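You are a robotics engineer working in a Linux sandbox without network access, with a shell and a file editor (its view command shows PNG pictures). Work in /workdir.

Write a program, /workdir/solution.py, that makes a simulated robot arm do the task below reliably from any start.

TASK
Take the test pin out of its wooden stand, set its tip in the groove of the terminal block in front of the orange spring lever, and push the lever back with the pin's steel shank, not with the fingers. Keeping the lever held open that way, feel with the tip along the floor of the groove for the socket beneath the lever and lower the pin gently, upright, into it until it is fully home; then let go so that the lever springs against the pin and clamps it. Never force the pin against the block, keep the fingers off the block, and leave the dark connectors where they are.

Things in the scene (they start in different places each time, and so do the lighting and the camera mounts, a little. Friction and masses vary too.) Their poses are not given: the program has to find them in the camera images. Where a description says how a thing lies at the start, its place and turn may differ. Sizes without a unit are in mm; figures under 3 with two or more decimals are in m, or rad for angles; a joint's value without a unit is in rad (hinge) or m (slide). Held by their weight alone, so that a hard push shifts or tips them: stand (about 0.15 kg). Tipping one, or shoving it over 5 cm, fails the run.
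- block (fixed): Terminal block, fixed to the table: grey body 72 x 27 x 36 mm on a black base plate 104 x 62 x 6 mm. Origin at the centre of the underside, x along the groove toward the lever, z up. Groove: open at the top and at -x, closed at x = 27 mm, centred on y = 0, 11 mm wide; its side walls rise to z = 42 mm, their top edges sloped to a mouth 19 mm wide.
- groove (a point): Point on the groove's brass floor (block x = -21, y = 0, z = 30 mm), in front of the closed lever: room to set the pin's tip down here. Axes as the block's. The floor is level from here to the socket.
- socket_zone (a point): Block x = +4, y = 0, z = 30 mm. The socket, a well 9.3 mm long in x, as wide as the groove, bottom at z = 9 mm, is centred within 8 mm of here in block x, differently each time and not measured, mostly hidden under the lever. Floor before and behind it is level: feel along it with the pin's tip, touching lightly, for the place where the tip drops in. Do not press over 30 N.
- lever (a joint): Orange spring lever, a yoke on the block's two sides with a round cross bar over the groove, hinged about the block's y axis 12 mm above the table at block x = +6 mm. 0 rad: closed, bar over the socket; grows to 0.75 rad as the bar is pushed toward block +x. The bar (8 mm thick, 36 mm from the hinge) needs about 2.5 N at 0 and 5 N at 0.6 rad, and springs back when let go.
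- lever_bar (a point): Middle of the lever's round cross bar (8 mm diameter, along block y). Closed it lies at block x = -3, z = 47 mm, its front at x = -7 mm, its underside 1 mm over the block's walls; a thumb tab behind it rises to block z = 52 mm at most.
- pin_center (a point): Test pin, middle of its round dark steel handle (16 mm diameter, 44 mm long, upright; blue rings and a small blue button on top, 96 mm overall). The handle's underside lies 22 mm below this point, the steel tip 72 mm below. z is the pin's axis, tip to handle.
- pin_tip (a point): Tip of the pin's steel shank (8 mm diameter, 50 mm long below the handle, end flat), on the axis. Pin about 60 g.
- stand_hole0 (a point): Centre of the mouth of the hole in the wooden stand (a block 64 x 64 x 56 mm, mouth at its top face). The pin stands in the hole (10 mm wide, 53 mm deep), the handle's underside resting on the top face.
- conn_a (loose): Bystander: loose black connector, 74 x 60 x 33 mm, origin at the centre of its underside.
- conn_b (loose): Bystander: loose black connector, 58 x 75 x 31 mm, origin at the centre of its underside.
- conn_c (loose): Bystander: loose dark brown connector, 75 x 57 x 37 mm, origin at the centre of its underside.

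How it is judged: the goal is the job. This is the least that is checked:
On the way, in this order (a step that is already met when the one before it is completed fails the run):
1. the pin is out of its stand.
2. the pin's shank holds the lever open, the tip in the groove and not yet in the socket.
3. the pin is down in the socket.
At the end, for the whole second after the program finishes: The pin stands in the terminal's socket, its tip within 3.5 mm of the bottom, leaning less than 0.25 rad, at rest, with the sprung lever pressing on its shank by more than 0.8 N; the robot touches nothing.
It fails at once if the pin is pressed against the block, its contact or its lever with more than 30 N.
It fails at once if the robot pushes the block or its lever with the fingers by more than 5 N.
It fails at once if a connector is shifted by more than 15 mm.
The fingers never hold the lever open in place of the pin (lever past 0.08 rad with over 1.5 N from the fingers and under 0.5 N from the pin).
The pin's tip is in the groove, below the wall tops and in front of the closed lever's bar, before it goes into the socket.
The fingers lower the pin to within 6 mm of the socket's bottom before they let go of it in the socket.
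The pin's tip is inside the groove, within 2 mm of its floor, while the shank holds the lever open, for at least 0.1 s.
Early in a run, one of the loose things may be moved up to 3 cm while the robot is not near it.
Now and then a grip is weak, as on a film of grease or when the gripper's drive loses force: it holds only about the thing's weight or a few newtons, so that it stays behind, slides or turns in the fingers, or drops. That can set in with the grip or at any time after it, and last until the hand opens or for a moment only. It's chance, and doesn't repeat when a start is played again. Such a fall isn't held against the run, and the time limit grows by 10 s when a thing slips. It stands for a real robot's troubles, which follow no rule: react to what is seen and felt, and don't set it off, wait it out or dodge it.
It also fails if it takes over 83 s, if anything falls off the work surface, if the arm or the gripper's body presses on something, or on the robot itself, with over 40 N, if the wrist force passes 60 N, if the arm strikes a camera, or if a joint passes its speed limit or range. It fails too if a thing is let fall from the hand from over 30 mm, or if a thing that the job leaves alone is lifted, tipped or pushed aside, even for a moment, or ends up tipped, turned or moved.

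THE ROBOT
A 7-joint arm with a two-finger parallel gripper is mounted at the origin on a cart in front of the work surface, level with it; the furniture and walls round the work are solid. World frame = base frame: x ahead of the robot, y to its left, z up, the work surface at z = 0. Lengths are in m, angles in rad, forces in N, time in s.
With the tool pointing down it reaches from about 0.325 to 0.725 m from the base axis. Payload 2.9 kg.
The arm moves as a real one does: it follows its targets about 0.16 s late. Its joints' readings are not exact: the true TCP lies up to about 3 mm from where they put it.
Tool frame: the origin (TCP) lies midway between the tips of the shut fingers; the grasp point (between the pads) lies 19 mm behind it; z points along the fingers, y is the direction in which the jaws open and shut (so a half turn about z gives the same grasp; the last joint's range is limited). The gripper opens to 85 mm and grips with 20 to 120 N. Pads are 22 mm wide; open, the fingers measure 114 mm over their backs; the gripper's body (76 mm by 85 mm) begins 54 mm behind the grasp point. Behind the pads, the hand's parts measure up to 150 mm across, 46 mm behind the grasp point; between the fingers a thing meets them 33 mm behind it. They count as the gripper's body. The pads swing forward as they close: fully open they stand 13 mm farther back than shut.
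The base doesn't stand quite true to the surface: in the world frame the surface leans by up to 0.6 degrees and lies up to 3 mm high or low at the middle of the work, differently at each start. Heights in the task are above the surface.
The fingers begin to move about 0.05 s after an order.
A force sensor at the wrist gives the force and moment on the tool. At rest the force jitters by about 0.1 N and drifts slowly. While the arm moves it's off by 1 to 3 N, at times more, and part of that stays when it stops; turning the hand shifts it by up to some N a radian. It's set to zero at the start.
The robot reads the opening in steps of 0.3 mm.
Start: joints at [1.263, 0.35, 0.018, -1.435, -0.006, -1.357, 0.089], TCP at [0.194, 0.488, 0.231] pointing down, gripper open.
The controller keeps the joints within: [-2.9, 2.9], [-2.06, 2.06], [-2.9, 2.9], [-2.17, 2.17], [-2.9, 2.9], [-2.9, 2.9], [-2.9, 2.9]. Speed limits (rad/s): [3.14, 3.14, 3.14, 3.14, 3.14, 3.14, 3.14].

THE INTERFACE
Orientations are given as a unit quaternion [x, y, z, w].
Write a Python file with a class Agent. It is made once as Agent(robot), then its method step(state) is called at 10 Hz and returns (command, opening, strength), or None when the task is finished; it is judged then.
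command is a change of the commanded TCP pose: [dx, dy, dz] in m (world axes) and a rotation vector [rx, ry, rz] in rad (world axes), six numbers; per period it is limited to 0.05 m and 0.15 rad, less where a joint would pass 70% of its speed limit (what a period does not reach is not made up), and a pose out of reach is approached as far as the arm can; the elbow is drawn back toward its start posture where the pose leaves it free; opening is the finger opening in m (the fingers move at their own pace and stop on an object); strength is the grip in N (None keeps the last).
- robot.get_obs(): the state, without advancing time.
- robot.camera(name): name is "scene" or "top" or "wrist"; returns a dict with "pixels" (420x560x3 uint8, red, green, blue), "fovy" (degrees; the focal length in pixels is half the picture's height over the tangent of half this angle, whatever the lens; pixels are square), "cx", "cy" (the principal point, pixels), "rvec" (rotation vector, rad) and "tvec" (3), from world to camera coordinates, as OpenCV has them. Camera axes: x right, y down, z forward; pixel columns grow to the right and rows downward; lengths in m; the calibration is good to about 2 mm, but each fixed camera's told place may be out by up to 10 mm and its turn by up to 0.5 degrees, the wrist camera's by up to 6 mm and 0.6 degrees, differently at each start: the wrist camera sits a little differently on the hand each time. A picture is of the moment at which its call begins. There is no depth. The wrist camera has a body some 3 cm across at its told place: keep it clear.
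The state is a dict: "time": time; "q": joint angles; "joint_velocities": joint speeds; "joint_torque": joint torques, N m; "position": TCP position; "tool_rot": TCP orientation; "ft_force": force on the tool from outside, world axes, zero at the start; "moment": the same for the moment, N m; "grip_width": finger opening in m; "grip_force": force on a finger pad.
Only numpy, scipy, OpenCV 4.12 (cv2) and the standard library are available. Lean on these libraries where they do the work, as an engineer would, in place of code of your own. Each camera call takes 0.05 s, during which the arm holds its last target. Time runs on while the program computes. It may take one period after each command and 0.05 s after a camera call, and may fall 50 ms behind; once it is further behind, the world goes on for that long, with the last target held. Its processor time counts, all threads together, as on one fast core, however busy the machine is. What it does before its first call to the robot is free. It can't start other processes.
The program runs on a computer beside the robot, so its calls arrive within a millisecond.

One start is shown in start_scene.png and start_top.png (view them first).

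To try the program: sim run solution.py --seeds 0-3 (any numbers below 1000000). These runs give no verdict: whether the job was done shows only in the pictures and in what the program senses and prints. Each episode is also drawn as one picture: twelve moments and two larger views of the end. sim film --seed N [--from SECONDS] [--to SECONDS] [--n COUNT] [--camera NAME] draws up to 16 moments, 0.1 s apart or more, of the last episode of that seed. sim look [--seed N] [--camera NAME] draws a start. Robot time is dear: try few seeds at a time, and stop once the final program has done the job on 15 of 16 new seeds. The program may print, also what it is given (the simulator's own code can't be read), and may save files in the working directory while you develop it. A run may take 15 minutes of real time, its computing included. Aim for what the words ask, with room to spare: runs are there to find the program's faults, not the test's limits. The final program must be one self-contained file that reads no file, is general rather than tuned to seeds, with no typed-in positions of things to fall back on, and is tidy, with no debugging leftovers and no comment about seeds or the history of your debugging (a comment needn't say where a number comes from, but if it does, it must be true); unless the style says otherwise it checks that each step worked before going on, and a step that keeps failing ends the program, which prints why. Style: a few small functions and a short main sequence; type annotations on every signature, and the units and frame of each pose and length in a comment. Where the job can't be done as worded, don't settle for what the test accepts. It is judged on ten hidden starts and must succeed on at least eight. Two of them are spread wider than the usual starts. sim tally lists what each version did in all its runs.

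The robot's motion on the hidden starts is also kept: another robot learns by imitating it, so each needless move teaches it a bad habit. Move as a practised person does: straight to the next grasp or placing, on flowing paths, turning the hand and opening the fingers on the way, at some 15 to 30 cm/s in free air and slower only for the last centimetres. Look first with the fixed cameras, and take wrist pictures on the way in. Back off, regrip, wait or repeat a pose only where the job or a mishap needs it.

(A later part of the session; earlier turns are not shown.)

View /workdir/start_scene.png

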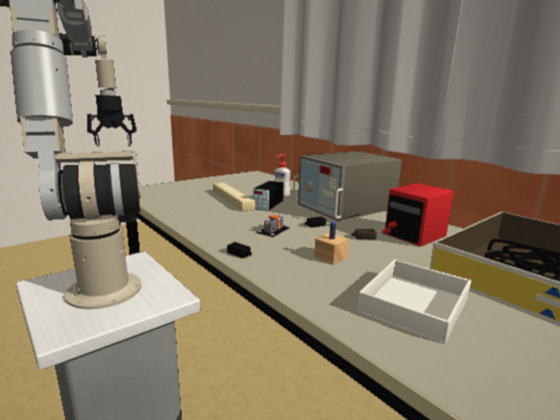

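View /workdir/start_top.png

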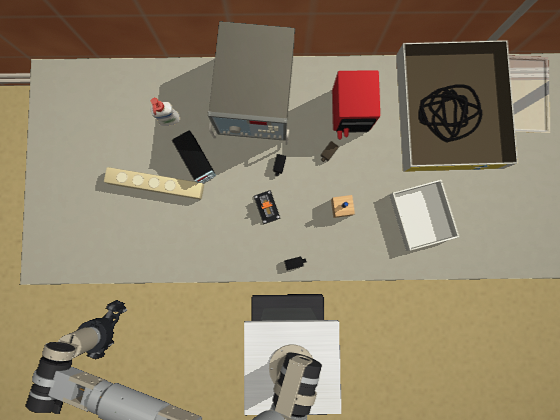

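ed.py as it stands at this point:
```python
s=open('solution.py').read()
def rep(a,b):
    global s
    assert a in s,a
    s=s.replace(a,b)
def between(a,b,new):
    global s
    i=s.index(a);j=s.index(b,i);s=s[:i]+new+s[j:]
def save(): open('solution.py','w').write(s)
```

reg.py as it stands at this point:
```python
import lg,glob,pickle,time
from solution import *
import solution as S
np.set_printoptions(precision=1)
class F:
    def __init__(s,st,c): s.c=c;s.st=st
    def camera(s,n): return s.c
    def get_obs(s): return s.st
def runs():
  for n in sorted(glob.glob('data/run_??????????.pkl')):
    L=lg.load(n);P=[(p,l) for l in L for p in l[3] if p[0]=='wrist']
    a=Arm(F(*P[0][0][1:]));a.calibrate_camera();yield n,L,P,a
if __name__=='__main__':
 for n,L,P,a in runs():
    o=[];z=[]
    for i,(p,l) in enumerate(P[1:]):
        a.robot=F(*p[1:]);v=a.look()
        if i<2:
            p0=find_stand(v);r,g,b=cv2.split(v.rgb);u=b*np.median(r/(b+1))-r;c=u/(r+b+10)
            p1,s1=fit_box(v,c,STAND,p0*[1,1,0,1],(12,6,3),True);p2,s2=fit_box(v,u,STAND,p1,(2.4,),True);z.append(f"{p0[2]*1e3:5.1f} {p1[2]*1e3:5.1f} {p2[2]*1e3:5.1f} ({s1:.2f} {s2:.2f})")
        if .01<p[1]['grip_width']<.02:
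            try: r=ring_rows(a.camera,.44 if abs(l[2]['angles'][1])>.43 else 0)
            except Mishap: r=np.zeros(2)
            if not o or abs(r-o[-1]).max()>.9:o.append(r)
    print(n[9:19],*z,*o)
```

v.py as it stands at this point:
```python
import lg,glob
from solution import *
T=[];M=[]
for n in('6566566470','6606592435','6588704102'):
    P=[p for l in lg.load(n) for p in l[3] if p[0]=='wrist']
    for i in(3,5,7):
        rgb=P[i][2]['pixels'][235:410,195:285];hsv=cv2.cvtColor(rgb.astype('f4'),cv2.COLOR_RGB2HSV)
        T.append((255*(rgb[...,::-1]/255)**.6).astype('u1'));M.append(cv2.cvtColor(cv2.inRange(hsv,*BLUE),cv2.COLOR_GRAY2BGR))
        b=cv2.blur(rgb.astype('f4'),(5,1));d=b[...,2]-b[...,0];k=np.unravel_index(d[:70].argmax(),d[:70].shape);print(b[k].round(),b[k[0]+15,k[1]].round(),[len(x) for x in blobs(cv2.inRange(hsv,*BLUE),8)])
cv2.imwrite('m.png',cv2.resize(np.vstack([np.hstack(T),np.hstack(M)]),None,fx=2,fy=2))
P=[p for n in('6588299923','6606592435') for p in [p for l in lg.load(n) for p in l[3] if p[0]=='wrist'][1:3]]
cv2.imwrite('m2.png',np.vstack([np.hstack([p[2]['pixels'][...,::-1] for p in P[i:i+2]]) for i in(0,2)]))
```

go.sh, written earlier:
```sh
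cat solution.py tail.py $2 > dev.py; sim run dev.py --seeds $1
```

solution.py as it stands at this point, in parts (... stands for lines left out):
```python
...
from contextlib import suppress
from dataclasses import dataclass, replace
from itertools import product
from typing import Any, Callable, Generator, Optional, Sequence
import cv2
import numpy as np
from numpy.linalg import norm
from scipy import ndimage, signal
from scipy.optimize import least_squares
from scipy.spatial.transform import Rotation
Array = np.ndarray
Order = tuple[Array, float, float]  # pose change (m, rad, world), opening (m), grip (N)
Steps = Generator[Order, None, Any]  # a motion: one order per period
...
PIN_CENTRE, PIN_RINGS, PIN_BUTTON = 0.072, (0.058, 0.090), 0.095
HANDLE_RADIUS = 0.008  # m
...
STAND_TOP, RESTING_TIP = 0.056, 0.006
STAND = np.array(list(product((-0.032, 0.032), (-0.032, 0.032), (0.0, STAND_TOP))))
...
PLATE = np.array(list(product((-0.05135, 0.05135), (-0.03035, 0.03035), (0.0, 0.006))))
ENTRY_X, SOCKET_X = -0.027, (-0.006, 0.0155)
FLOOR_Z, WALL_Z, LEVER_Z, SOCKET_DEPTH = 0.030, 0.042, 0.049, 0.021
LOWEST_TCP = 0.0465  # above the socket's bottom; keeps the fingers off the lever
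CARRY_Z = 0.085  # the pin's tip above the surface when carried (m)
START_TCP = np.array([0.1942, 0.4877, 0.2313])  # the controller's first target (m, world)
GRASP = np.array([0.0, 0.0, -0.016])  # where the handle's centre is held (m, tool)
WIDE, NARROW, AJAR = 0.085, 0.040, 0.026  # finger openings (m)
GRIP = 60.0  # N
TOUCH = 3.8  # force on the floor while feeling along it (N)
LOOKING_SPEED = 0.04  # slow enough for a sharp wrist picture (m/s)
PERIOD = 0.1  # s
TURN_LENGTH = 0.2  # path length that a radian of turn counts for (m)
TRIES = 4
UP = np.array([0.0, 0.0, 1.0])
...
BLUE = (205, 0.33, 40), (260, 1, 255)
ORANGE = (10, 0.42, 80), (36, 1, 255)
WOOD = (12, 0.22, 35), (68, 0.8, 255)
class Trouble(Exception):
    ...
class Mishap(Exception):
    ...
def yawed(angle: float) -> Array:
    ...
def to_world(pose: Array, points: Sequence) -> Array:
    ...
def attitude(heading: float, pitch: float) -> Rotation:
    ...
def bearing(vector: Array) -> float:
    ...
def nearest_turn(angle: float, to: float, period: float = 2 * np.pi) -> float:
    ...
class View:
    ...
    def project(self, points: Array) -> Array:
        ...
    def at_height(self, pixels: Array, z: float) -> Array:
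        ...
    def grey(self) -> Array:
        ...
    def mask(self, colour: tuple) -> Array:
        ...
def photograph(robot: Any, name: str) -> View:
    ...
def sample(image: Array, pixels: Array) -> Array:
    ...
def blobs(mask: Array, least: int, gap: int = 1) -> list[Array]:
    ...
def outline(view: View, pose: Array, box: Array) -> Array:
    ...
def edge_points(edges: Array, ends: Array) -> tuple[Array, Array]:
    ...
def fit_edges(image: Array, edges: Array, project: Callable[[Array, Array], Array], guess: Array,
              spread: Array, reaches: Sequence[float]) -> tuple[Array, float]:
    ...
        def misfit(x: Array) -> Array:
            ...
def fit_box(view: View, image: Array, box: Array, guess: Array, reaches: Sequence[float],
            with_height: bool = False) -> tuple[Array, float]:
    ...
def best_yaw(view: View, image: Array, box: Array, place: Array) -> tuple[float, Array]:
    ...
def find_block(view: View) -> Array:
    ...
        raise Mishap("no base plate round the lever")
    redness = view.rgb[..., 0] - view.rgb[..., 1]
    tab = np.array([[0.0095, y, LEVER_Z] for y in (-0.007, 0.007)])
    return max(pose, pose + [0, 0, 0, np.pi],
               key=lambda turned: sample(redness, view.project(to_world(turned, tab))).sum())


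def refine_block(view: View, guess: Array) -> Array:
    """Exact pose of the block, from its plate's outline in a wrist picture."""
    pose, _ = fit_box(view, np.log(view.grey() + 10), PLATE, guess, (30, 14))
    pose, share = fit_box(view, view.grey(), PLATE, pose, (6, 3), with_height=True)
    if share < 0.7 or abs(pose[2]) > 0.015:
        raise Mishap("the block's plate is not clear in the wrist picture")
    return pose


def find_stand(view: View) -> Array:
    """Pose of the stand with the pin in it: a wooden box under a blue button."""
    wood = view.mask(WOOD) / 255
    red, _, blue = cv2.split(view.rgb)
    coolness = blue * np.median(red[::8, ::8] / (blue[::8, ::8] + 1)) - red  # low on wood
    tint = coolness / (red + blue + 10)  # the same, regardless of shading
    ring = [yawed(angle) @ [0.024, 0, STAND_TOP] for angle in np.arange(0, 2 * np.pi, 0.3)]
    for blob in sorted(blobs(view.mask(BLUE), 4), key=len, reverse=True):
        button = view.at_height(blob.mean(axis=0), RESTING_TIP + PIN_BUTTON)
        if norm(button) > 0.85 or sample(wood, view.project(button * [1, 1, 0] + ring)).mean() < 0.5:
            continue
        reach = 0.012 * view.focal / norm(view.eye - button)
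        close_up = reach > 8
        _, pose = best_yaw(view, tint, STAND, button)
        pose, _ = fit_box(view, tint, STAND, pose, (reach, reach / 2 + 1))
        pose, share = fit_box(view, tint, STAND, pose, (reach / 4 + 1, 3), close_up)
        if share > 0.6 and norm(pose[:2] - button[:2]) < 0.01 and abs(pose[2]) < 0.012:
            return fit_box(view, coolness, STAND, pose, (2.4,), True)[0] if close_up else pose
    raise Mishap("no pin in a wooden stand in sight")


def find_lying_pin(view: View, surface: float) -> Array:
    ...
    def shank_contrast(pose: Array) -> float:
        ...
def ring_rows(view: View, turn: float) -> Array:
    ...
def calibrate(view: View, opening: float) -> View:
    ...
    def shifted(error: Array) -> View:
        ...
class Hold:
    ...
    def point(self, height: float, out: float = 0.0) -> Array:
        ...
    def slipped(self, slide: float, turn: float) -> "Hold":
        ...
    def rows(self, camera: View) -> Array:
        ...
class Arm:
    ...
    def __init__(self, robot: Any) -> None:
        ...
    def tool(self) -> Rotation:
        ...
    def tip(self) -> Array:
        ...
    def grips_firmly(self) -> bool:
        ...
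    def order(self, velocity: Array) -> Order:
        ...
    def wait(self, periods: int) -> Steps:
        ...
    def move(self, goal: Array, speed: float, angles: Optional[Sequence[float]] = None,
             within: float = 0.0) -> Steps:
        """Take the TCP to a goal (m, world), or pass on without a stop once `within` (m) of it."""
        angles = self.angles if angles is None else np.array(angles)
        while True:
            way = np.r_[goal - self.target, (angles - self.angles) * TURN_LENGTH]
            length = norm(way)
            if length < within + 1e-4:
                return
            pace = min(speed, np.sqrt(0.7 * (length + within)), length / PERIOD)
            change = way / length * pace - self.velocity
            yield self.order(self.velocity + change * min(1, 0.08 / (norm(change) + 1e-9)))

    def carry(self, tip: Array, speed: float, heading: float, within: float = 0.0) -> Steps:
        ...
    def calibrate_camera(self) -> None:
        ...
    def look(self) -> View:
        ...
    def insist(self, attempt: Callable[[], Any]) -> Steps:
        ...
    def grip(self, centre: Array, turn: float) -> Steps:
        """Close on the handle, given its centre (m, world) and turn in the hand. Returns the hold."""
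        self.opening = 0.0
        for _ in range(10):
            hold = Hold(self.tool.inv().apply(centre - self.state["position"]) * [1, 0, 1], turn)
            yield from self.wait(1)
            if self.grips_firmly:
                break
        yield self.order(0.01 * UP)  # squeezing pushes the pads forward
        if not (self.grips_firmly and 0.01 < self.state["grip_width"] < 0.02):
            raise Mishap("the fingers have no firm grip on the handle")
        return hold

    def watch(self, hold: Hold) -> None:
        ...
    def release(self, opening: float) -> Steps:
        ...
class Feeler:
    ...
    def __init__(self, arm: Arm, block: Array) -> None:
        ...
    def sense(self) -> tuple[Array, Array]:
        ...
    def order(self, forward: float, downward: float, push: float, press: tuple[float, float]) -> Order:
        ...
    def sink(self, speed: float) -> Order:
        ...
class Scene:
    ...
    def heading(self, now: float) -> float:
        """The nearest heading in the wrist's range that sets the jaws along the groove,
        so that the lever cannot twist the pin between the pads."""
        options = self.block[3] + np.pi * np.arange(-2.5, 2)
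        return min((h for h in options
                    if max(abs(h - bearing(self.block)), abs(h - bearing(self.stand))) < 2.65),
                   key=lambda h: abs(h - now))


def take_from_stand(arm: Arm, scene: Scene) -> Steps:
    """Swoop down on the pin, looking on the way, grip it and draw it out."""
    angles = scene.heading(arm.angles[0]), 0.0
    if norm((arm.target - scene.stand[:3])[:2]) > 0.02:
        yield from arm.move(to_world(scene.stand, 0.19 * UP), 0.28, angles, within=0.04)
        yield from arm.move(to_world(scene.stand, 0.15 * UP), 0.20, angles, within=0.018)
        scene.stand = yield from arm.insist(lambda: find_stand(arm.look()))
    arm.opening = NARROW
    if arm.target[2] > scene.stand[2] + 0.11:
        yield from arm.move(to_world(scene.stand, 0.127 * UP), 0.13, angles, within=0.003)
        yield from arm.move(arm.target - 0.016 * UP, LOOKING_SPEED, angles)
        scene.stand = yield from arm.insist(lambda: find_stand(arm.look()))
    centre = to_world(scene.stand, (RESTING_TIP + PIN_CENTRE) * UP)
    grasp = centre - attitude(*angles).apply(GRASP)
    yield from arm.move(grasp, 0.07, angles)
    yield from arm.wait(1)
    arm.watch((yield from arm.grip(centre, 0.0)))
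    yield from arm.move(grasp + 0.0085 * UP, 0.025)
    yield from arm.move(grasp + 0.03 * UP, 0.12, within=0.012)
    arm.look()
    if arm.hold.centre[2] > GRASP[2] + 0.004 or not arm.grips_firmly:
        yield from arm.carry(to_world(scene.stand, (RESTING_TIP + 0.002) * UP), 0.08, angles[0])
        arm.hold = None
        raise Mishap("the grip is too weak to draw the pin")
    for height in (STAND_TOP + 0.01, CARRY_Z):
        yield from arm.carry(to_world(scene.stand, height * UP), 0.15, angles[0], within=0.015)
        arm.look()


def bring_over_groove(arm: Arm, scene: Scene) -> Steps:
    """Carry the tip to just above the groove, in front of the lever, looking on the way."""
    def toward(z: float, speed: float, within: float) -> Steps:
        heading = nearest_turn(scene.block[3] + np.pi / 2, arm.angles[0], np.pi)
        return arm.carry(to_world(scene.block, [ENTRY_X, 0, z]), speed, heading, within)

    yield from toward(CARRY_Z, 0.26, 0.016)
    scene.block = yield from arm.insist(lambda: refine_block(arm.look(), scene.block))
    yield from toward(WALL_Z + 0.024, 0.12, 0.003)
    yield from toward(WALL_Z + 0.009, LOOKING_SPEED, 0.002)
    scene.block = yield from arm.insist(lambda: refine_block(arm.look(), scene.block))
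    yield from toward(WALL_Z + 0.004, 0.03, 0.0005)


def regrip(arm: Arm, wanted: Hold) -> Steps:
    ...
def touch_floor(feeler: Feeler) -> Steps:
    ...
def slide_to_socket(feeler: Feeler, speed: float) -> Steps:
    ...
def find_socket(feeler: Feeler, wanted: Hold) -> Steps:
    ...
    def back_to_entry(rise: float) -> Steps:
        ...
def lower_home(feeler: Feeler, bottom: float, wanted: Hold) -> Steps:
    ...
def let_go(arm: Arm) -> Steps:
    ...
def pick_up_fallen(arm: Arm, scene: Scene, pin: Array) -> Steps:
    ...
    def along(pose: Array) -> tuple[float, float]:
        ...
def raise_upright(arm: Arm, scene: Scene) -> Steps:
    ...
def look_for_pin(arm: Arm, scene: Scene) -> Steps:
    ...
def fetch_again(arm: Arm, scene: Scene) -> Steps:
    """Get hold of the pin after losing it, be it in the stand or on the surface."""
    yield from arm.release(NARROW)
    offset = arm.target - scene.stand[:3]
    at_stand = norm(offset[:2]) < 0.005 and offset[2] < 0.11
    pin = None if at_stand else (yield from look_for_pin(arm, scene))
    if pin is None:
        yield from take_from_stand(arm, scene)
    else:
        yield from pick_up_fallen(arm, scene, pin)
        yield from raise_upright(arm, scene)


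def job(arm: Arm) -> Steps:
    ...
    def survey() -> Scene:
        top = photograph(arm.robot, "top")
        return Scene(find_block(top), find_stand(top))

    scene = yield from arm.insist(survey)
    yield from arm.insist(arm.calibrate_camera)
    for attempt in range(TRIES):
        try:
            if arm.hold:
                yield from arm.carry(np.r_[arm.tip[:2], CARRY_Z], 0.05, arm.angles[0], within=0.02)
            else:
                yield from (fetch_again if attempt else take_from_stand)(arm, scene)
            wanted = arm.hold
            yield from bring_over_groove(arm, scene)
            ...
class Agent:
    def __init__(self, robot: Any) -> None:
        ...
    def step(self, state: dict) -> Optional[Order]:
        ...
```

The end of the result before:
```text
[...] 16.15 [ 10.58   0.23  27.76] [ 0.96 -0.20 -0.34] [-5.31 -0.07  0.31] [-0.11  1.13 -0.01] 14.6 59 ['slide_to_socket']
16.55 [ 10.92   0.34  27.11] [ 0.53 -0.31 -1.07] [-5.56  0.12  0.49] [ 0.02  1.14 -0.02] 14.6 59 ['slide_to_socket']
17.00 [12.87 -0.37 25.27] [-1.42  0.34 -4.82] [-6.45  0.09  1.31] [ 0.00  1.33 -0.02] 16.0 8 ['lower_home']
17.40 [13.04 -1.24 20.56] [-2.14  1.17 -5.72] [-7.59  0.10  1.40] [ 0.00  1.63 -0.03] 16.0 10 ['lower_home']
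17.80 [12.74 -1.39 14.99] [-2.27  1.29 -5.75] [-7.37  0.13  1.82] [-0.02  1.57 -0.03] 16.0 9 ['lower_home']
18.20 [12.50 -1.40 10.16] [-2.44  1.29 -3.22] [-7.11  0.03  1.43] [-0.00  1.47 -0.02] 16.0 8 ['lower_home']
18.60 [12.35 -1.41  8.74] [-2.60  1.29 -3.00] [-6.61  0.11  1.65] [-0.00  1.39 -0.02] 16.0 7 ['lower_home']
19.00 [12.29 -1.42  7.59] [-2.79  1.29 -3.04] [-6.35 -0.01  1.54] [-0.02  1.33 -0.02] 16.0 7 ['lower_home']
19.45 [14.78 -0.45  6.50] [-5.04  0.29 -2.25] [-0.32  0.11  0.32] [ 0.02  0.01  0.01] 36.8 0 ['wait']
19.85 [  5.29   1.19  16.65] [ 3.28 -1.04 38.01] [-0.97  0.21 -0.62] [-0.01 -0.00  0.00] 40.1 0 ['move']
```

```bash
cd /workdir; python3 - <<'E'
from ed import *
rep("np.sqrt(0.7 * (length + within))","np.sqrt(0.55 * (length + within / 2))")
between("def refine_block","def find_stand",'''def refine_block(view: View, guess: Array) -> Array:
    """Exact pose of the block, from its plate's outline in a wrist picture."""
    orange = view.at_height(np.argwhere(view.mask(ORANGE))[:, ::-1], WALL_Z)
    lever = orange[norm(orange[:, :2] - guess[:2], axis=1) < 0.07]
    if len(lever) > 200:
        guess = np.r_[np.median(lever[:, :2], axis=0), guess[2:]]
    pose, _ = fit_box(view, np.log(view.grey() + 10), PLATE, guess, (24, 12))
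    pose, share = fit_box(view, view.grey(), PLATE, pose, (6, 3), with_height=True)
    if share < 0.65 or abs(pose[2]) > 0.012:
        raise Mishap("the block's plate is not clear in the wrist picture")
    return pose


''')
between("def take_from_stand","    centre = to_world(scene.stand, (RESTING",'''def approach_stand(arm: Arm, scene: Scene, angles: tuple[float, float]) -> Steps:
    """Swoop down to just above the pin, looking on the way."""
    def see() -> None:
        scene.stand = find_stand(arm.look())

    yield from arm.move(to_world(scene.stand, 0.19 * UP), 0.28, angles, within=0.03)
    with suppress(Mishap):  # a finger may still hide the pin
        see()
    yield from arm.move(to_world(scene.stand, 0.14 * UP), 0.16, angles, within=0.015)
    yield from arm.insist(see)
    arm.opening = NARROW
    yield from arm.move(to_world(scene.stand, 0.120 * UP), 0.12, angles, within=0.009)
    yield from arm.move(to_world(scene.stand, 0.109 * UP), LOOKING_SPEED, angles, within=0.003)
    yield from arm.insist(see)


def take_from_stand(arm: Arm, scene: Scene) -> Steps:
    """Grip the pin's handle and draw the pin straight out of the stand."""
    angles = scene.heading(arm.angles[0]), 0.0
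    if not scene.is_at_stand(arm.target):
        yield from approach_stand(arm, scene, angles)
''')
rep('''                   key=lambda h: abs(h - now))
''','''                   key=lambda h: abs(h - now))

    def is_at_stand(self, tcp: Array) -> bool:
        """Whether fingers at this TCP (m, world) are round the place of the standing pin."""
        offset = tcp - self.stand[:3]
        return norm(offset[:2]) < 0.008 and offset[2] < 0.11
''')
rep('''    offset = arm.target - scene.stand[:3]
    at_stand = norm(offset[:2]) < 0.005 and offset[2] < 0.11
    pin = None if at_stand else''','''    pin = None if scene.is_at_stand(arm.target) else''')
rep('''    for height in (STAND_TOP + 0.01, CARRY_Z):
        yield from arm.carry(to_world(scene.stand, height * UP), 0.15, angles[0], within=0.015)
''','''    for within in (0.035, 0.012):
        yield from arm.carry(to_world(scene.stand, CARRY_Z * UP), 0.15, angles[0], within)
''')
rep('''            else:
                yield from (fetch_again if attempt else take_from_stand)(arm, scene)
''','''            elif attempt:
                yield from fetch_again(arm, scene)
            else:
                rough = scene.stand
                yield from take_from_stand(arm, scene)
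                # The top camera's error, as found at the stand, is much the same at the block.
                scene.block[:2] += np.clip((scene.stand - rough)[:2], -0.015, 0.015)
''')
save()
E
cat > v.py <<'E'
from reg import *
rng=np.random.default_rng(0);bad=0;N=0;E=[]
for n,L,P,a in runs():
    b=[l[2]['dbg'][0] for l in L if 'dbg' in l[2]][-1]
    for p,l in [x for x in P if 'bring_over_groove' in x[1][1] and norm(x[0][1]['position'][:2]-b[:2])<.1][:2]:
        a.robot=F(*p[1:]);v=a.look()
        for k in range(4):
            N+=1
            try:
                e=(refine_block(v,b*[1,1,0,1]+rng.uniform(-1,1,4)*[.03,.03,0,.05])-b)*1e3
                if abs(e[:3]).max()>3: print(n,p[1]['time'],e)
            except Mishap: bad+=1;print(n,p[1]['time'],'fail')
print(bad,N)
E
python3 v.py; awk 'length>105' solution.py; sed -n '/^# -* the job/,$p' solution.py
```

```text
data/run_5742831284.pkl 5.9 [-1.8 -5.3  0.8 -3.0]
data/run_5742831284.pkl 5.9 [-1.8 -5.2  0.8 -2.6]
data/run_5742831284.pkl 5.9 [-1.8 -5.2  0.8 -2.9]
data/run_5742831284.pkl 5.9 [-1.8 -5.2  0.8 -2.9]
data/run_6566564904.pkl 6.0 fail
data/run_6566564904.pkl 6.0 fail
data/run_6566564904.pkl 6.0 [24.8 -0.7  1.5 -2.4]
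2 200
    blueness = ndimage.gaussian_filter1d(sample(view.rgb[..., 2] - view.rgb[..., 0], strip).mean(axis=1), 4)
        (left, row), (right, _) = camera.project(np.array([[0.012, -gap, 0], [0.012, gap, 0]])).astype(int)
# ----------------------------------------------------------------- the job

@dataclass
class Scene:
    """The latest poses of the block and the stand."""
    block: Array
    stand: Array

    def heading(self, now: float) -> float:
        """The nearest heading in the wrist's range that sets the jaws along the groove,
        so that the lever cannot twist the pin between the pads."""
        options = self.block[3] + np.pi * np.arange(-2.5, 2)
        return min((h for h in options
                    if max(abs(h - bearing(self.block)), abs(h - bearing(self.stand))) < 2.65),
                   key=lambda h: abs(h - now))

    def is_at_stand(self, tcp: Array) -> bool:
        """Whether fingers at this TCP (m, world) are round the place of the standing pin."""
        offset = tcp - self.stand[:3]
        return norm(offset[:2]) < 0.008 and offset[2] < 0.11


def approach_stand(arm: Arm, scene: Scene, angles: tuple[float, float]) -> Steps:
    """Swoop down to just above the pin, looking on the way."""
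    def see() -> None:
        scene.stand = find_stand(arm.look())

    yield from arm.move(to_world(scene.stand, 0.19 * UP), 0.28, angles, within=0.03)
    with suppress(Mishap):  # a finger may still hide the pin
        see()
    yield from arm.move(to_world(scene.stand, 0.14 * UP), 0.16, angles, within=0.015)
    yield from arm.insist(see)
    arm.opening = NARROW
    yield from arm.move(to_world(scene.stand, 0.120 * UP), 0.12, angles, within=0.009)
    yield from arm.move(to_world(scene.stand, 0.109 * UP), LOOKING_SPEED, angles, within=0.003)
    yield from arm.insist(see)


def take_from_stand(arm: Arm, scene: Scene) -> Steps:
    """Grip the pin's handle and draw the pin straight out of the stand."""
    angles = scene.heading(arm.angles[0]), 0.0
    if not scene.is_at_stand(arm.target):
        yield from approach_stand(arm, scene, angles)
    centre = to_world(scene.stand, (RESTING_TIP + PIN_CENTRE) * UP)
    grasp = centre - attitude(*angles).apply(GRASP)
    yield from arm.move(grasp, 0.07, angles)
    yield from arm.wait(1)
    arm.watch((yield from arm.grip(centre, 0.0)))
    yield from arm.move(grasp + 0.0085 * UP, 0.025)
    yield from arm.move(grasp + 0.03 * UP, 0.12, within=0.012)
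    arm.look()
    if arm.hold.centre[2] > GRASP[2] + 0.004 or not arm.grips_firmly:
        yield from arm.carry(to_world(scene.stand, (RESTING_TIP + 0.002) * UP), 0.08, angles[0])
        arm.hold = None
        raise Mishap("the grip is too weak to draw the pin")
    for within in (0.035, 0.012):
        yield from arm.carry(to_world(scene.stand, CARRY_Z * UP), 0.15, angles[0], within)
        arm.look()


def bring_over_groove(arm: Arm, scene: Scene) -> Steps:
    """Carry the tip to just above the groove, in front of the lever, looking on the way."""
    def toward(z: float, speed: float, within: float) -> Steps:
        heading = nearest_turn(scene.block[3] + np.pi / 2, arm.angles[0], np.pi)
        return arm.carry(to_world(scene.block, [ENTRY_X, 0, z]), speed, heading, within)

    yield from toward(CARRY_Z, 0.26, 0.016)
    scene.block = yield from arm.insist(lambda: refine_block(arm.look(), scene.block))
    yield from toward(WALL_Z + 0.024, 0.12, 0.003)
    yield from toward(WALL_Z + 0.009, LOOKING_SPEED, 0.002)
    scene.block = yield from arm.insist(lambda: refine_block(arm.look(), scene.block))
    yield from toward(WALL_Z + 0.004, 0.03, 0.0005)


def regrip(arm: Arm, wanted: Hold) -> Steps:
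    """Take a fresh hold, at the wanted height on the handle, of the pin standing in the block."""
    hold, centre = arm.hold, arm.tip + PIN_CENTRE * UP
    print("The grip is weak: taking a fresh hold.")
    yield from arm.release(AJAR)
    yield from arm.move(arm.target + arm.tool.apply(hold.centre - wanted.centre)[2] * UP, 0.05)
    yield from arm.wait(2)
    arm.watch((yield from arm.grip(centre, hold.turn)))


def touch_floor(feeler: Feeler) -> Steps:
    """Land the tip on the groove's floor, already gliding toward the lever so that no joint
    has to reverse under load. Returns whether the pin bears on the floor."""
    for _ in range(50):
        (x, _, z), force = feeler.sense()
        if z < FLOOR_Z - 0.004 or (z < FLOOR_Z + 0.004 and force[2] > 2):
            return force[2] > 2 and feeler.arm.grips_firmly
        if force[2] > 2:
            feeler.arm.look()  # an early touch may mean that the pin has slid down
        forward, downward = (0, 0.014) if z > FLOOR_Z + 0.0072 else (0.0055 * (x < -0.015), 0.003)
        yield feeler.order(forward, downward * np.clip(1.3 - force[2] / 3, 0, 1), 1.5, (-TOUCH, TOUCH))
    raise Mishap("the tip does not go into the groove")


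def slide_to_socket(feeler: Feeler, speed: float) -> Steps:
    """Slide along the floor (m/s), the shank pushing the lever back, and sink wherever the
    floor stops bearing. Returns the floor's height (m, block) once the tip is below it,
    or None if the grip gave way or the groove ended."""
    arm = feeler.arm
    arm.look()
    floor = feeler.sense()[0][2]
    for _ in range(160):
        (x, _, z), force = feeler.sense()
        if z < floor - 0.0016 or x > SOCKET_X[1] or not arm.grips_firmly:
            break
        if z < floor - 0.001:
            yield feeler.sink(0.004)
            continue
        support = np.clip(force[2] / 1.6 - 1, 0, 1)
        forward = 0.007 if x < SOCKET_X[0] - 0.002 else speed * support
        yield feeler.order(forward, 0.004 * np.clip(1 - force[2] / 3, 0, 1), 9, (TOUCH, TOUCH))
    arm.look()
    (x, _, z), _ = feeler.sense()
    return floor if z < floor - 0.0011 and x > SOCKET_X[0] else None


def find_socket(feeler: Feeler, wanted: Hold) -> Steps:
    """Get the tip into the socket's mouth. Returns the floor's height (m, block)."""
    def back_to_entry(rise: float) -> Steps:
        entry = to_world(feeler.block, [ENTRY_X, 0, feeler.sense()[0][2] + rise])
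        yield from arm.carry(entry, 0.03, arm.angles[0])
        yield from arm.wait(3)

    arm, speed = feeler.arm, 0.0045
    for _ in range(TRIES):
        hold = arm.hold
        if (yield from touch_floor(feeler)):
            floor = yield from slide_to_socket(feeler, speed)
            if floor is not None:
                return floor
        arm.look()
        if arm.hold is hold and arm.grips_firmly:
            print("The tip missed the socket: feeling again, more slowly.")
            speed *= 0.6
        else:
            yield from back_to_entry(0.0005)
            arm.look()
            if norm(feeler.sense()[0][1:] - [0, FLOOR_Z]) > 0.004:
                raise Mishap("the pin slipped and does not stand in the groove")
            yield from regrip(arm, wanted)
        yield from arm.move(arm.target + 0.005 * UP, 0.03)
        yield from back_to_entry(0.005)
    raise Trouble("the tip does not get into the socket")


def lower_home(feeler: Feeler, bottom: float, wanted: Hold) -> Steps:
    """Lower the pin until it bears on the socket's bottom (height in m, block)."""
    arm = feeler.arm
    for _ in range(TRIES):
        for _ in range(80):
            (_, _, z), force = feeler.sense()
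            clearance = arm.target[2] - feeler.block[2] - bottom - LOWEST_TCP
            if clearance < 0 or (z < bottom + 0.001 and force[2] > 4):
                arm.look()
                if clearance < 0 or feeler.sense()[0][2] < bottom + 0.001:
                    break
            yield feeler.sink(0.014 if z > bottom + 0.005 else 0.003)
        short = feeler.sense()[0][2] - bottom
        if short < 0.0015:
            return
        if short > 0.005:
            raise Mishap("the pin sticks in the socket")
        yield from regrip(arm, wanted)
    raise Trouble("the pin does not go home")


def let_go(arm: Arm) -> Steps:
    """Leave the pin to the lever, draw back and see that it stays."""
    button = arm.tip + PIN_BUTTON * UP
    yield from arm.release(NARROW)
    yield from arm.move(arm.target + 0.06 * UP, 0.15)
    view = arm.look()
    if not any(norm(view.at_height(blob.mean(axis=0), button[2]) - button) < 0.02
               for blob in blobs(view.mask(BLUE), 50)):
        raise Trouble("the pin did not stay upright in the socket")


def pick_up_fallen(arm: Arm, scene: Scene, pin: Array) -> Steps:
    """Pick the lying pin (a pose) up from above and lay it flat on the stand."""
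    def along(pose: Array) -> tuple[float, float]:
        return bearing(pose) + np.clip(nearest_turn(pose[3] - bearing(pose), 0), -2.7, 2.7), 0.0

    yield from arm.move(pin[:3] + 0.08 * UP, 0.25, along(pin))
    pin = yield from arm.insist(lambda: find_lying_pin(arm.look(), pin[2] - HANDLE_RADIUS))
    fingers = to_world(pin, list(product((-0.012, 0.012), (-0.03, 0.0, 0.03), (0.0,))))
    if (abs((fingers - scene.block[:3]) @ yawed(scene.block[3])) < PLATE[-1])[:, :2].all(axis=1).any():
        raise Trouble("the pin lies too near the block for the fingers")
    arm.opening = NARROW
    yield from arm.move(pin[:3] + 0.07 * UP, 0.25, along(pin), within=0.01)
    yield from arm.move(pin[:3] + 0.001 * UP, 0.08, along(pin))
    yield from arm.wait(2)
    tare = arm.state["ft_force"][2]
    while arm.state["ft_force"][2] < tare + 2.5 and arm.target[2] > pin[2] - 0.018:
        yield arm.order(-0.006 * UP)
    yield from arm.move(np.r_[pin[:2], arm.state["position"][2] + 0.0045], 0.05)
    yield from arm.wait(3)
    yield from arm.grip(pin[:3], np.pi / 2)

    angles = np.copysign(np.pi / 2, scene.stand[1]), 0.0
    yield from arm.move(arm.target + 0.1 * UP, 0.2, within=0.02)
    yield from arm.move(to_world(scene.stand, (STAND_TOP + 0.04) * UP), 0.25, angles, within=0.008)
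    yield from arm.move(to_world(scene.stand, (STAND_TOP + 0.0045) * UP), 0.05, angles)
    yield from arm.wait(2)
    yield from arm.release(AJAR)


def raise_upright(arm: Arm, scene: Scene) -> Steps:
    """Lean over the pin lying on the stand, grip it almost end on and swing it upright."""
    hold = Hold(np.array([-0.0087, 0.0, -0.010]), 0.44)  # the pads' corners just clear the stand
    angles = arm.angles[0], hold.turn - np.pi / 2
    centre = to_world(scene.stand, (STAND_TOP + HANDLE_RADIUS) * UP)
    grasp = centre - attitude(*angles).apply(hold.centre)
    yield from arm.move(arm.target + 0.004 * UP, 0.02)
    yield from arm.move(grasp + 0.007 * UP, 0.15, angles)
    yield from arm.move(grasp, 0.008)
    yield from arm.wait(4)
    arm.watch((yield from arm.grip(centre, hold.turn)))
    yield from arm.move(grasp + 0.09 * UP, 0.15, within=0.03)
    yield from arm.carry(to_world(scene.stand, CARRY_Z * UP), 0.18, angles[0], within=0.02)


def look_for_pin(arm: Arm, scene: Scene) -> Steps:
    """Search from above. Returns the lying pin's pose, or None if it is in the stand."""
    for place in (arm.state["position"], scene.block, scene.stand):
        yield from arm.move(np.r_[place[:2], 0.22], 0.25, (arm.angles[0], 0.0))
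        yield from arm.release(WIDE)
        view = arm.look()
        with suppress(Mishap):
            scene.stand = find_stand(view)
            return None
        with suppress(Mishap):
            scene.block = refine_block(view, scene.block)
        with suppress(Mishap):
            return find_lying_pin(view, scene.stand[2])
    raise Trouble("the pin is lost")


def fetch_again(arm: Arm, scene: Scene) -> Steps:
    """Get hold of the pin after losing it, be it in the stand or on the surface."""
    yield from arm.release(NARROW)
    pin = None if scene.is_at_stand(arm.target) else (yield from look_for_pin(arm, scene))
    if pin is None:
        yield from take_from_stand(arm, scene)
    else:
        yield from pick_up_fallen(arm, scene, pin)
        yield from raise_upright(arm, scene)


def job(arm: Arm) -> Steps:
    """The main sequence."""
    def survey() -> Scene:
        top = photograph(arm.robot, "top")
        return Scene(find_block(top), find_stand(top))

    scene = yield from arm.insist(survey)
    yield from arm.insist(arm.calibrate_camera)
    for attempt in range(TRIES):
        try:
            if arm.hold:
                yield from arm.carry(np.r_[arm.tip[:2], CARRY_Z], 0.05, arm.angles[0], within=0.02)
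            elif attempt:
                yield from fetch_again(arm, scene)
            else:
                rough = scene.stand
                yield from take_from_stand(arm, scene)
                # The top camera's error, as found at the stand, is much the same at the block.
                scene.block[:2] += np.clip((scene.stand - rough)[:2], -0.015, 0.015)
            wanted = arm.hold
            yield from bring_over_groove(arm, scene)
            feeler = Feeler(arm, scene.block)
            floor = yield from find_socket(feeler, wanted)
            yield from lower_home(feeler, floor - SOCKET_DEPTH, wanted)
            yield from let_go(arm)
            print("The pin is clamped in the socket.")
            return
        except Mishap as why:
            print(f"Mishap: {why}.")
    raise Trouble(f"{TRIES} tries ended in a mishap")


class Agent:
    def __init__(self, robot: Any) -> None:
        self.arm = Arm(robot)
        self.steps = job(self.arm)

    def step(self, state: dict) -> Optional[Order]:
        self.arm.state = state
        try:
            return next(self.steps, None)
        except (Trouble, Mishap) as why:
            print(f"Stopped: {why}.")
            return None
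```

```bash
cd /workdir; python3 - <<'E'
from ed import *
rep('''    yield from toward(WALL_Z + 0.004, 0.03, 0.0005)''','''    yield from toward(WALL_Z + 0.011, 0.05, 0.005)  # any large correction is made above the walls
    yield from toward(WALL_Z + 0.004, 0.03, 0.0005)''')
rep("0.05, arm.angles[0], within=0.02)","0.05, arm.angles[0], within=0.005)")
rep("for _ in range(10):","for _ in range(6):")
rep('''    blueness = ndimage.gaussian_filter1d(sample(view.rgb[..., 2] - view.rgb[..., 0], strip).mean(axis=1), 4)
    peaks, _ = signal.find_peaks(blueness, height=8,''','''    blueness = sample(view.rgb[..., 2] - view.rgb[..., 0], strip).mean(axis=1)
    peaks, _ = signal.find_peaks(ndimage.gaussian_filter1d(blueness, 4), height=8,''')
rep('''        (left, row), (right, _) = camera.project(np.array([[0.012, -gap, 0], [0.012, gap, 0]])).astype(int)
''','''        fingertips = np.array([[0.012, -gap, 0], [0.012, gap, 0]])  # with a margin (m, tool)
        (left, row), (right, _) = camera.project(fingertips).astype(int)
''')
save()
E
sh go.sh 400-407 > b2.txt; grep -v -e drawn -e '0.0 find' -e printed b2.txt | sed 's/peaks (.*): //'
```

```text
seed 400: ran (21.85 s)
  {'wrist_N': 12.94, 'joint_speed': 0.26}
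    data/run_7455238421.pkl
      2.8 find_stand [ 546.7 -114.7    0.  1393.9] 0.99
      3.2 find_stand [ 546.9 -114.8    0.1 1397.2] 0.99
      3.9 find_stand [ 546.7 -115.2   -0.1 -175.4] 0.95
      5.2 hold [ -0.    0.  -15.6] 0.000 [1.1 2.1]
      7.5 refine_block [ 559.4  149.4    0.7 -127. ] 1.00
      8.2 refine_block [ 559.1  148.9    0.2 -126.3] 0.96
      9.8 SLIP [ -0.    0.  -12.3] 0.002 [1.1 2.1]
      9.8 end touch_floor [-27.1  -0.2  29.7] F [-0.3  0.2  6.3] med [0.1 0.1 0.2] max [0.5 0.6 6.3]
      17.3 end slide_to_socket [10.6  0.4 28. ] F [-5.8 -0.5  1.7] med [-4.4  0.1  3.8] max [5.8 0.8 8.8]
      19.6 end lower_home [10.6  0.9  9.2] F [-6.8  0.1  4.6] med [-6.7  0.   2. ] max [7.6 0.4 4.6]
    The pin is clamped in the socket.
seed 401: ran (21.45 s)
  {'wrist_N': 9.61, 'joint_speed': 0.29}
    data/run_7455248846.pkl
      2.4 find_stand [  675.    141.1    -4.3 -1179.1] 0.98
      2.9 find_stand [674.7 141.7  -3.9 396.2] 0.98
      3.5 find_stand [674.5 141.4  -3.7 399.1] 0.98
      4.8 hold [  0.4   0.  -15.5] 0.000 [2.6 4.2]
      7.2 refine_block [ 653.2 -175.8   -5.5  342. ] 1.00
      8.0 refine_block [ 653.3 -175.4   -5.4  343.8] 1.00
      11.1 end touch_floor [-18.   -0.3  29.7] F [-1.  -1.   2.4] med [-0.6 -1.   0.6] max [1.  1.4 2.4]
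      16.5 end slide_to_socket [ 3.8 -2.  28. ] F [-6.6  0.9  3.2] med [-6.   1.6  5.9] max [6.9 2.4 8.3]
      19.1 end lower_home [ 3.4 -1.7  8.6] F [-6.9  1.6  4.2] med [-7.6  1.9  3.7] max [8.6 2.8 4.5]
    The pin is clamped in the socket.
seed 402: ran (20.35 s)
  {'wrist_N': 9.64, 'joint_speed': 0.23}
    data/run_7455242367.pkl
      2.7 find_stand [  635.2   -65.1    -0.6 -1294.4] 1.00
      3.1 find_stand [  635.5   -64.9     0.3 -1291.1] 1.00
      3.7 find_stand [635.3 -65.5  -0.4 279.2] 0.98
      5.0 hold [ -0.    0.  -15.8] 0.000 [2.  2.6]
      7.2 refine_block [ 695.1  168.4   -0.4 -195.4] 0.99
      7.9 refine_block [ 694.7  167.8   -1.7 -194.7] 0.97
      10.8 end touch_floor [-19.   -0.   29.6] F [-0.2  0.1  2.4] med [ 0.1 -0.3  0.1] max [0.3 0.7 2.4]
      15.8 end slide_to_socket [ 1.8  1.7 27.5] F [-9.3 -0.7  2.4] med [-4.6 -1.3  5.7] max [9.5 2.2 7.4]
      18.1 end lower_home [1.3 1.4 8.6] F [-7.3 -0.4  4.3] med [-7.7 -1.4  2.4] max [9.1 2.3 4.3]
    The pin is clamped in the socket.
seed 403: ran (21.35 s)
  {'wrist_N': 16.54, 'joint_speed': 0.36}
    data/run_7455264280.pkl
      2.6 find_stand [  438.4   -95.9    -1.6 -1126.9] 0.98
      3.0 find_stand [438.7 -96.3  -1.7 439.8] 0.99
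      3.7 find_stand [  438.2   -97.     -1.8 -1133.8] 0.96
      5.0 hold [ -0.   -0.  -15.6] 0.000 [2.2 3.8]
      7.0 refine_block [480.7 154.7  -1.  383.6] 1.00
      7.8 refine_block [480.5 154.   -2.6 383.3] 1.00
      10.8 end touch_floor [-17.9  -0.   29.9] F [-0.8  0.4  3. ] med [-0.2  0.   0.1] max [0.8 0.4 3. ]
      16.7 end slide_to_socket [ 8.5 -0.1 28.2] F [-4.8  0.1  1.7] med [-4.7  0.1  4. ] max [5.5 0.5 8.4]
      19.1 end lower_home [ 9.5 -1.6  8.4] F [-6.9  0.3  5.2] med [-6.6  0.   2.4] max [7.6 0.5 5.2]
    The pin is clamped in the socket.
seed 404: ran (21.45 s)
  {'wrist_N': 9.13, 'joint_speed': 0.25}
    data/run_7478463945.pkl
      2.2 find_stand [  629.4   177.5    -3.7 -1607.2] 0.96
      2.6 find_stand [  628.7   177.8    -3.3 -1611.2] 0.98
      3.3 find_stand [ 628.5  177.1   -3.4 1531. ] 0.96
      4.5 hold [ -0.1  -0.  -15.5] 0.000 [2.4 3.4]
      7.0 refine_block [ 619.  -117.    -2.9   52.2] 0.98
      7.7 refine_block [ 619.  -117.1   -3.    50.5] 0.98
      11.1 end touch_floor [-15.8  -0.2  29.1] F [-0.3  0.4  4.2] med [ 0.4  0.2 -0.4] max [0.7 0.5 4.2]
      16.7 end slide_to_socket [11.   0.1 27.4] F [-5.3 -0.4  1.1] med [-4.3  0.1  5.1] max [6.1 0.8 7.2]
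      19.1 end lower_home [10.8 -0.9  8.2] F [-6.9 -0.   4.6] med [-7.3 -0.1  2.7] max [8.5 0.5 4.6]
    The pin is clamped in the socket.
seed 405: ran (20.15 s)
  {'wrist_N': 8.66, 'joint_speed': 0.31}
    data/run_7479068249.pkl
      2.9 find_stand [  593.2  -106.8    -6.  -1515. ] 0.85
      3.4 find_stand [  591.5  -102.4    -5.1 -1513.5] 0.97
      4.0 find_stand [ 590.4 -102.6   -4.2   54.1] 0.97
      5.3 hold [ -0.    0.  -15.9] 0.000 [0.3 0. ]
      7.8 refine_block [562.  221.6  -2.6 370.1] 0.83
      8.5 refine_block [561.5 220.3  -3.6 368.6] 0.99
      11.8 end touch_floor [-16.5   0.5  29.1] F [0.2 0.5 2.1] med [ 0.2  0.3 -0.1] max [0.4 0.6 2.1]
      15.4 end slide_to_socket [ 1.3 -0.1 27.4] F [-4.   0.3  1.2] med [-4.1  0.3  5.5] max [5.  0.8 7.8]
      17.9 end lower_home [2.  0.4 8.1] F [-6.2  0.3  4.3] med [-5.9  0.2  1.8] max [6.4 0.6 4.3]
    The pin is clamped in the socket.
seed 406: ran (20.85 s)
  {'wrist_N': 9.45, 'joint_speed': 0.25}
    data/run_7480496081.pkl
      2.2 find_stand [  637.    162.5    -1.3 -1096.1] 0.86
      2.6 find_stand [635.  164.7  -3.6 475.1] 0.94
      3.3 find_stand [  633.4   164.4    -3.5 -1097.8] 0.95
      4.7 hold [ -0.1  -0.  -15.8] 0.000 [2.5 4. ]
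      7.3 refine_block [ 543.1 -188.7   -1.9  -19.5] 1.00
      8.1 refine_block [ 543.3 -186.9   -1.9  -18.3] 1.00
      11.8 end touch_floor [-14.3  -0.1  27.9] F [-0.7 -0.1  3.5] med [ 0.1 -0.4 -0. ] max [0.7 0.8 3.5]
      16.2 end slide_to_socket [ 3.1 -0.9 26.1] F [-7.  -0.2  2. ] med [-4.6  0.7  5.6] max [7.  1.6 8.8]
      18.6 end lower_home [ 2.6 -2.4  6.7] F [-7.1 -0.1  5.4] med [-7.4 -0.1  2.3] max [8.6 0.7 5.4]
    The pin is clamped in the socket.
seed 407: ran (23.35 s)
  {'wrist_N': 9.12, 'joint_speed': 0.25}
    data/run_7481669957.pkl
      2.0 find_stand [577.2 205.4  -5.  394.2] 1.00
      2.5 find_stand [  576.8   204.9    -6.6 -1171.5] 0.99
      3.1 find_stand [  576.7   204.4    -5.7 -1173.9] 0.99
      4.5 hold [ -0.1  -0.  -15.7] 0.000 [1.5 2.3]
      4.9 SLIP [ -0.   0. -12.] 0.013 [1.5 2.3]
    Mishap: the grip is too weak to draw the pin.
      6.3 hold [ -0.1  -0.  -15.7] 0.000 [0.3 0.9]
      8.8 refine_block [586.7 -97.5  -2.6 -15. ] 1.00
      9.5 refine_block [586.9 -97.8  -3.  -13.6] 0.96
      12.9 end touch_floor [-15.    0.   28.5] F [-0.8  0.4  3.2] med [-0.2  0.3  0.5] max [0.8 0.6 3.2]
      18.7 end slide_to_socket [10.2  0.3 26.7] F [-5.   0.6  1.8] med [-4.7  0.   4.4] max [6.3 0.6 8.3]
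      21.1 end lower_home [10.3  0.5  7.4] F [-7.1 -0.5  4.2] med [-7.7  0.1  2.7] max [9.5 0.7 4.2]
    The pin is clamped in the socket.
8 run
```

```bash
cd /workdir; sim run solution.py --seeds 408-415 > b3.txt; grep -v -e drawn -e printed b3.txt | sed 's/peaks (.*): //'; python3 - <<'E'
import re,cv2,numpy as np
F=re.findall(r'/workdir/pics/film\S+png',open('b2.txt').read()+open('b3.txt').read())
T=[cv2.imread(f)[-360:-60,100:500] for f in F]
cv2.imwrite('m.png',np.vstack([np.hstack(T[i:i+4]) for i in range(0,16,4)]))
E
```

View /workdir/m.png

```text
seed 408: ran (19.15 s)
  {'wrist_N': 9.65, 'joint_speed': 0.19}
    The pin is clamped in the socket.
seed 409: ran (17.95 s)
  {'wrist_N': 8.99, 'joint_speed': 0.33}
    The pin is clamped in the socket.
seed 410: ran (20.35 s)
  {'wrist_N': 10.07, 'joint_speed': 0.27}
    The pin is clamped in the socket.
seed 411: ran (19.45 s)
  {'wrist_N': 9.9, 'joint_speed': 0.3}
    The pin is clamped in the socket.
seed 412: ran (18.55 s)
  {'wrist_N': 8.75, 'joint_speed': 0.19}
    The pin is clamped in the socket.
seed 413: ran (20.05 s)
  {'wrist_N': 9.32, 'joint_speed': 0.18}
    The pin is clamped in the socket.
seed 414: ran (20.05 s)
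  {'wrist_N': 9.16, 'joint_speed': 0.28}
    The pin is clamped in the socket.
seed 415: ran (21.65 s)
  {'wrist_N': 9.23, 'joint_speed': 0.27}
    The pin is clamped in the socket.
8 run
```

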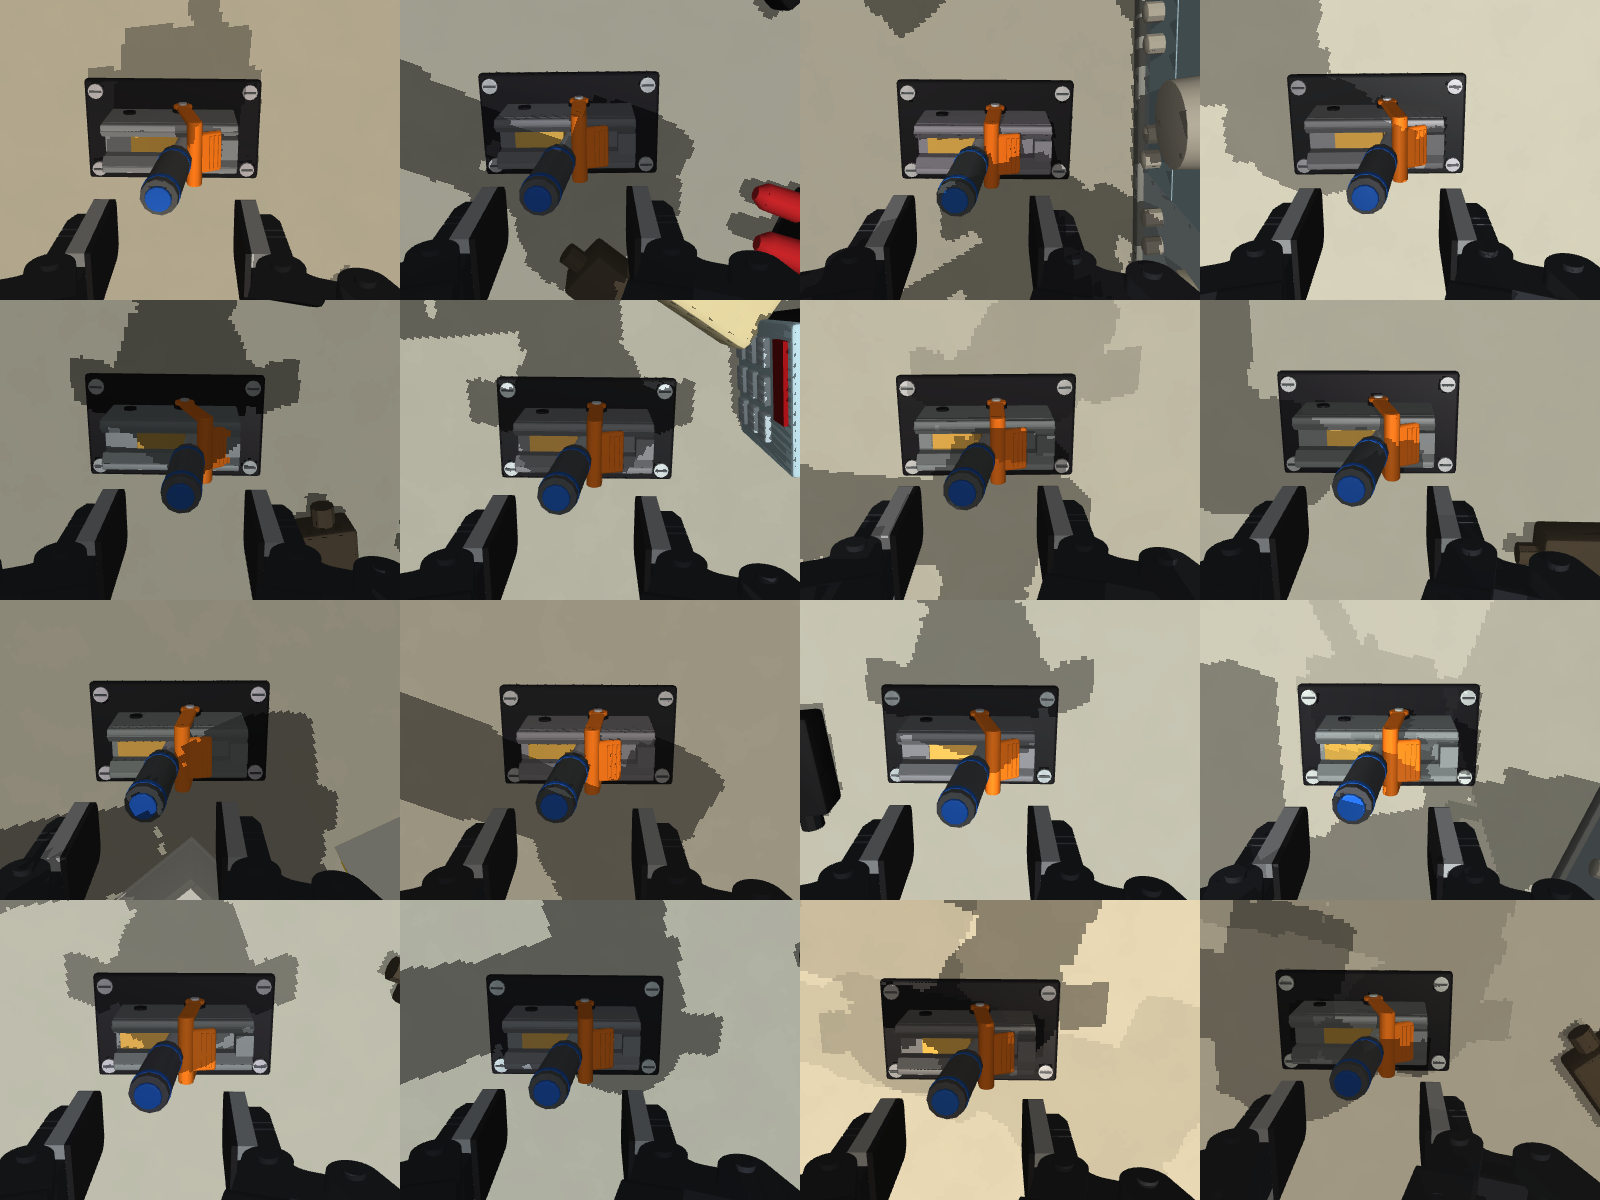

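```bash
cd /workdir; cat > v.py <<'E'
from reg import *
for n,L,P,a in runs():
    if 'run_74' not in n: continue
    l=[l for l in L if 'lower_home' in l[1]][-1];b,tip,_=l[2]['dbg'];t=l[0]['position']+Rotation.from_quat(l[0]['tool_rot']).apply(tip)
    a.robot=F(*P[-1][0][1:]);v=a.look();bl=max(blobs(v.mask(BLUE),50),key=lambda x:len(x)*(abs(x[:,0].mean()-240)<70))
    d=(v.at_height(bl.mean(0),t[2]+.095)-t)@yawed(b[3]);print(n,d*1e3,f"lean {norm(d[:2])/.095:.3f}")
E
python3 v.py; sim tally; python3 - <<'E'
import ast
t=ast.parse(open('/workdir/solution.py').read())
print([f.name for f in ast.walk(t) if isinstance(f,ast.FunctionDef) and (f.returns is None or any(a.annotation is None and a.arg!='self' for a in f.args.args))])
E
grep -n -i -e seed -e 'open(' -e pickle solution.py; wc -l solution.py; mkdir -p dev; mv probe*.py dev.py tail.py f_*.py t.py v.py lg.py kin.py reg.py tops.py ed.py go.sh b?.txt out.txt m*.png tops wr data dev/; ls
```

```text
data/run_7455238421.pkl [-10.6  -1.0  95.0] lean 0.112
data/run_7455242367.pkl [-10.1  -1.6  95.0] lean 0.108
data/run_7455248846.pkl [-9.9 -0.6 95.0] lean 0.104
data/run_7455264280.pkl [-9.5 -0.3 95.0] lean 0.100
data/run_7478463945.pkl [-3.4  0.3 95.0] lean 0.036
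data/run_7479068249.pkl [-10.5  -0.3  95.0] lean 0.111
data/run_7480496081.pkl [-9.5  1.8 95.0] lean 0.102
data/run_7481669957.pkl [-10.8   0.4  95.0] lean 0.114
versions 1-2: 9 runs
version 3, dev.py: 1 runs, on seeds 0; peak wrist force 22 N, highest fall 0 mm, largest shift of a thing to be left alone 0 mm
version 4, dev.py: 1 runs, on seeds 1; peak wrist force 14 N, highest fall 0 mm, largest shift of a thing to be left alone 0 mm
version 5, dev.py: 4 runs, on seeds 2-5; peak wrist force 19 N, highest fall 0 mm, largest shift of a thing to be left alone 0 mm
version 6, dev.py: 4 runs, on seeds 4-7; peak wrist force 17 N, highest fall 3 mm, largest shift of a thing to be left alone 0 mm
version 7, dev.py: 1 runs, on seeds 6; peak wrist force 16 N, highest fall 0 mm, largest shift of a thing to be left alone 0 mm
version 8, dev.py: 2 runs, on seeds 0-1; peak wrist force 34 N, highest fall 73 mm, largest shift of a thing to be left alone 0 mm
version 9, dev.py: 1 runs, on seeds 0; peak wrist force 13 N, highest fall 73 mm, largest shift of a thing to be left alone 0 mm
version 10, dev.py: 4 runs, on seeds 100-103; peak wrist force 15 N, highest fall 0 mm, largest shift of a thing to be left alone 0 mm
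version 11, dev.py: 8 runs, on seeds 104-111; peak wrist force 14 N, highest fall 104 mm, largest shift of a thing to be left alone 0 mm
version 12, dev.py: 1 runs, on seeds 111; peak wrist force 9 N, highest fall 0 mm, largest shift of a thing to be left alone 0 mm
version 13, dev.py: 8 runs, on seeds 400-407; peak wrist force 16 N, highest fall 3 mm, largest shift of a thing to be left alone 0 mm
version 14, solution.py as it stands: 8 runs, on seeds 408-415; peak wrist force 10 N, highest fall 0 mm, largest shift of a thing to be left alone 0 mm
[]
774 solution.py
dev
pics
solution.py
start_scene.png
start_top.png
```

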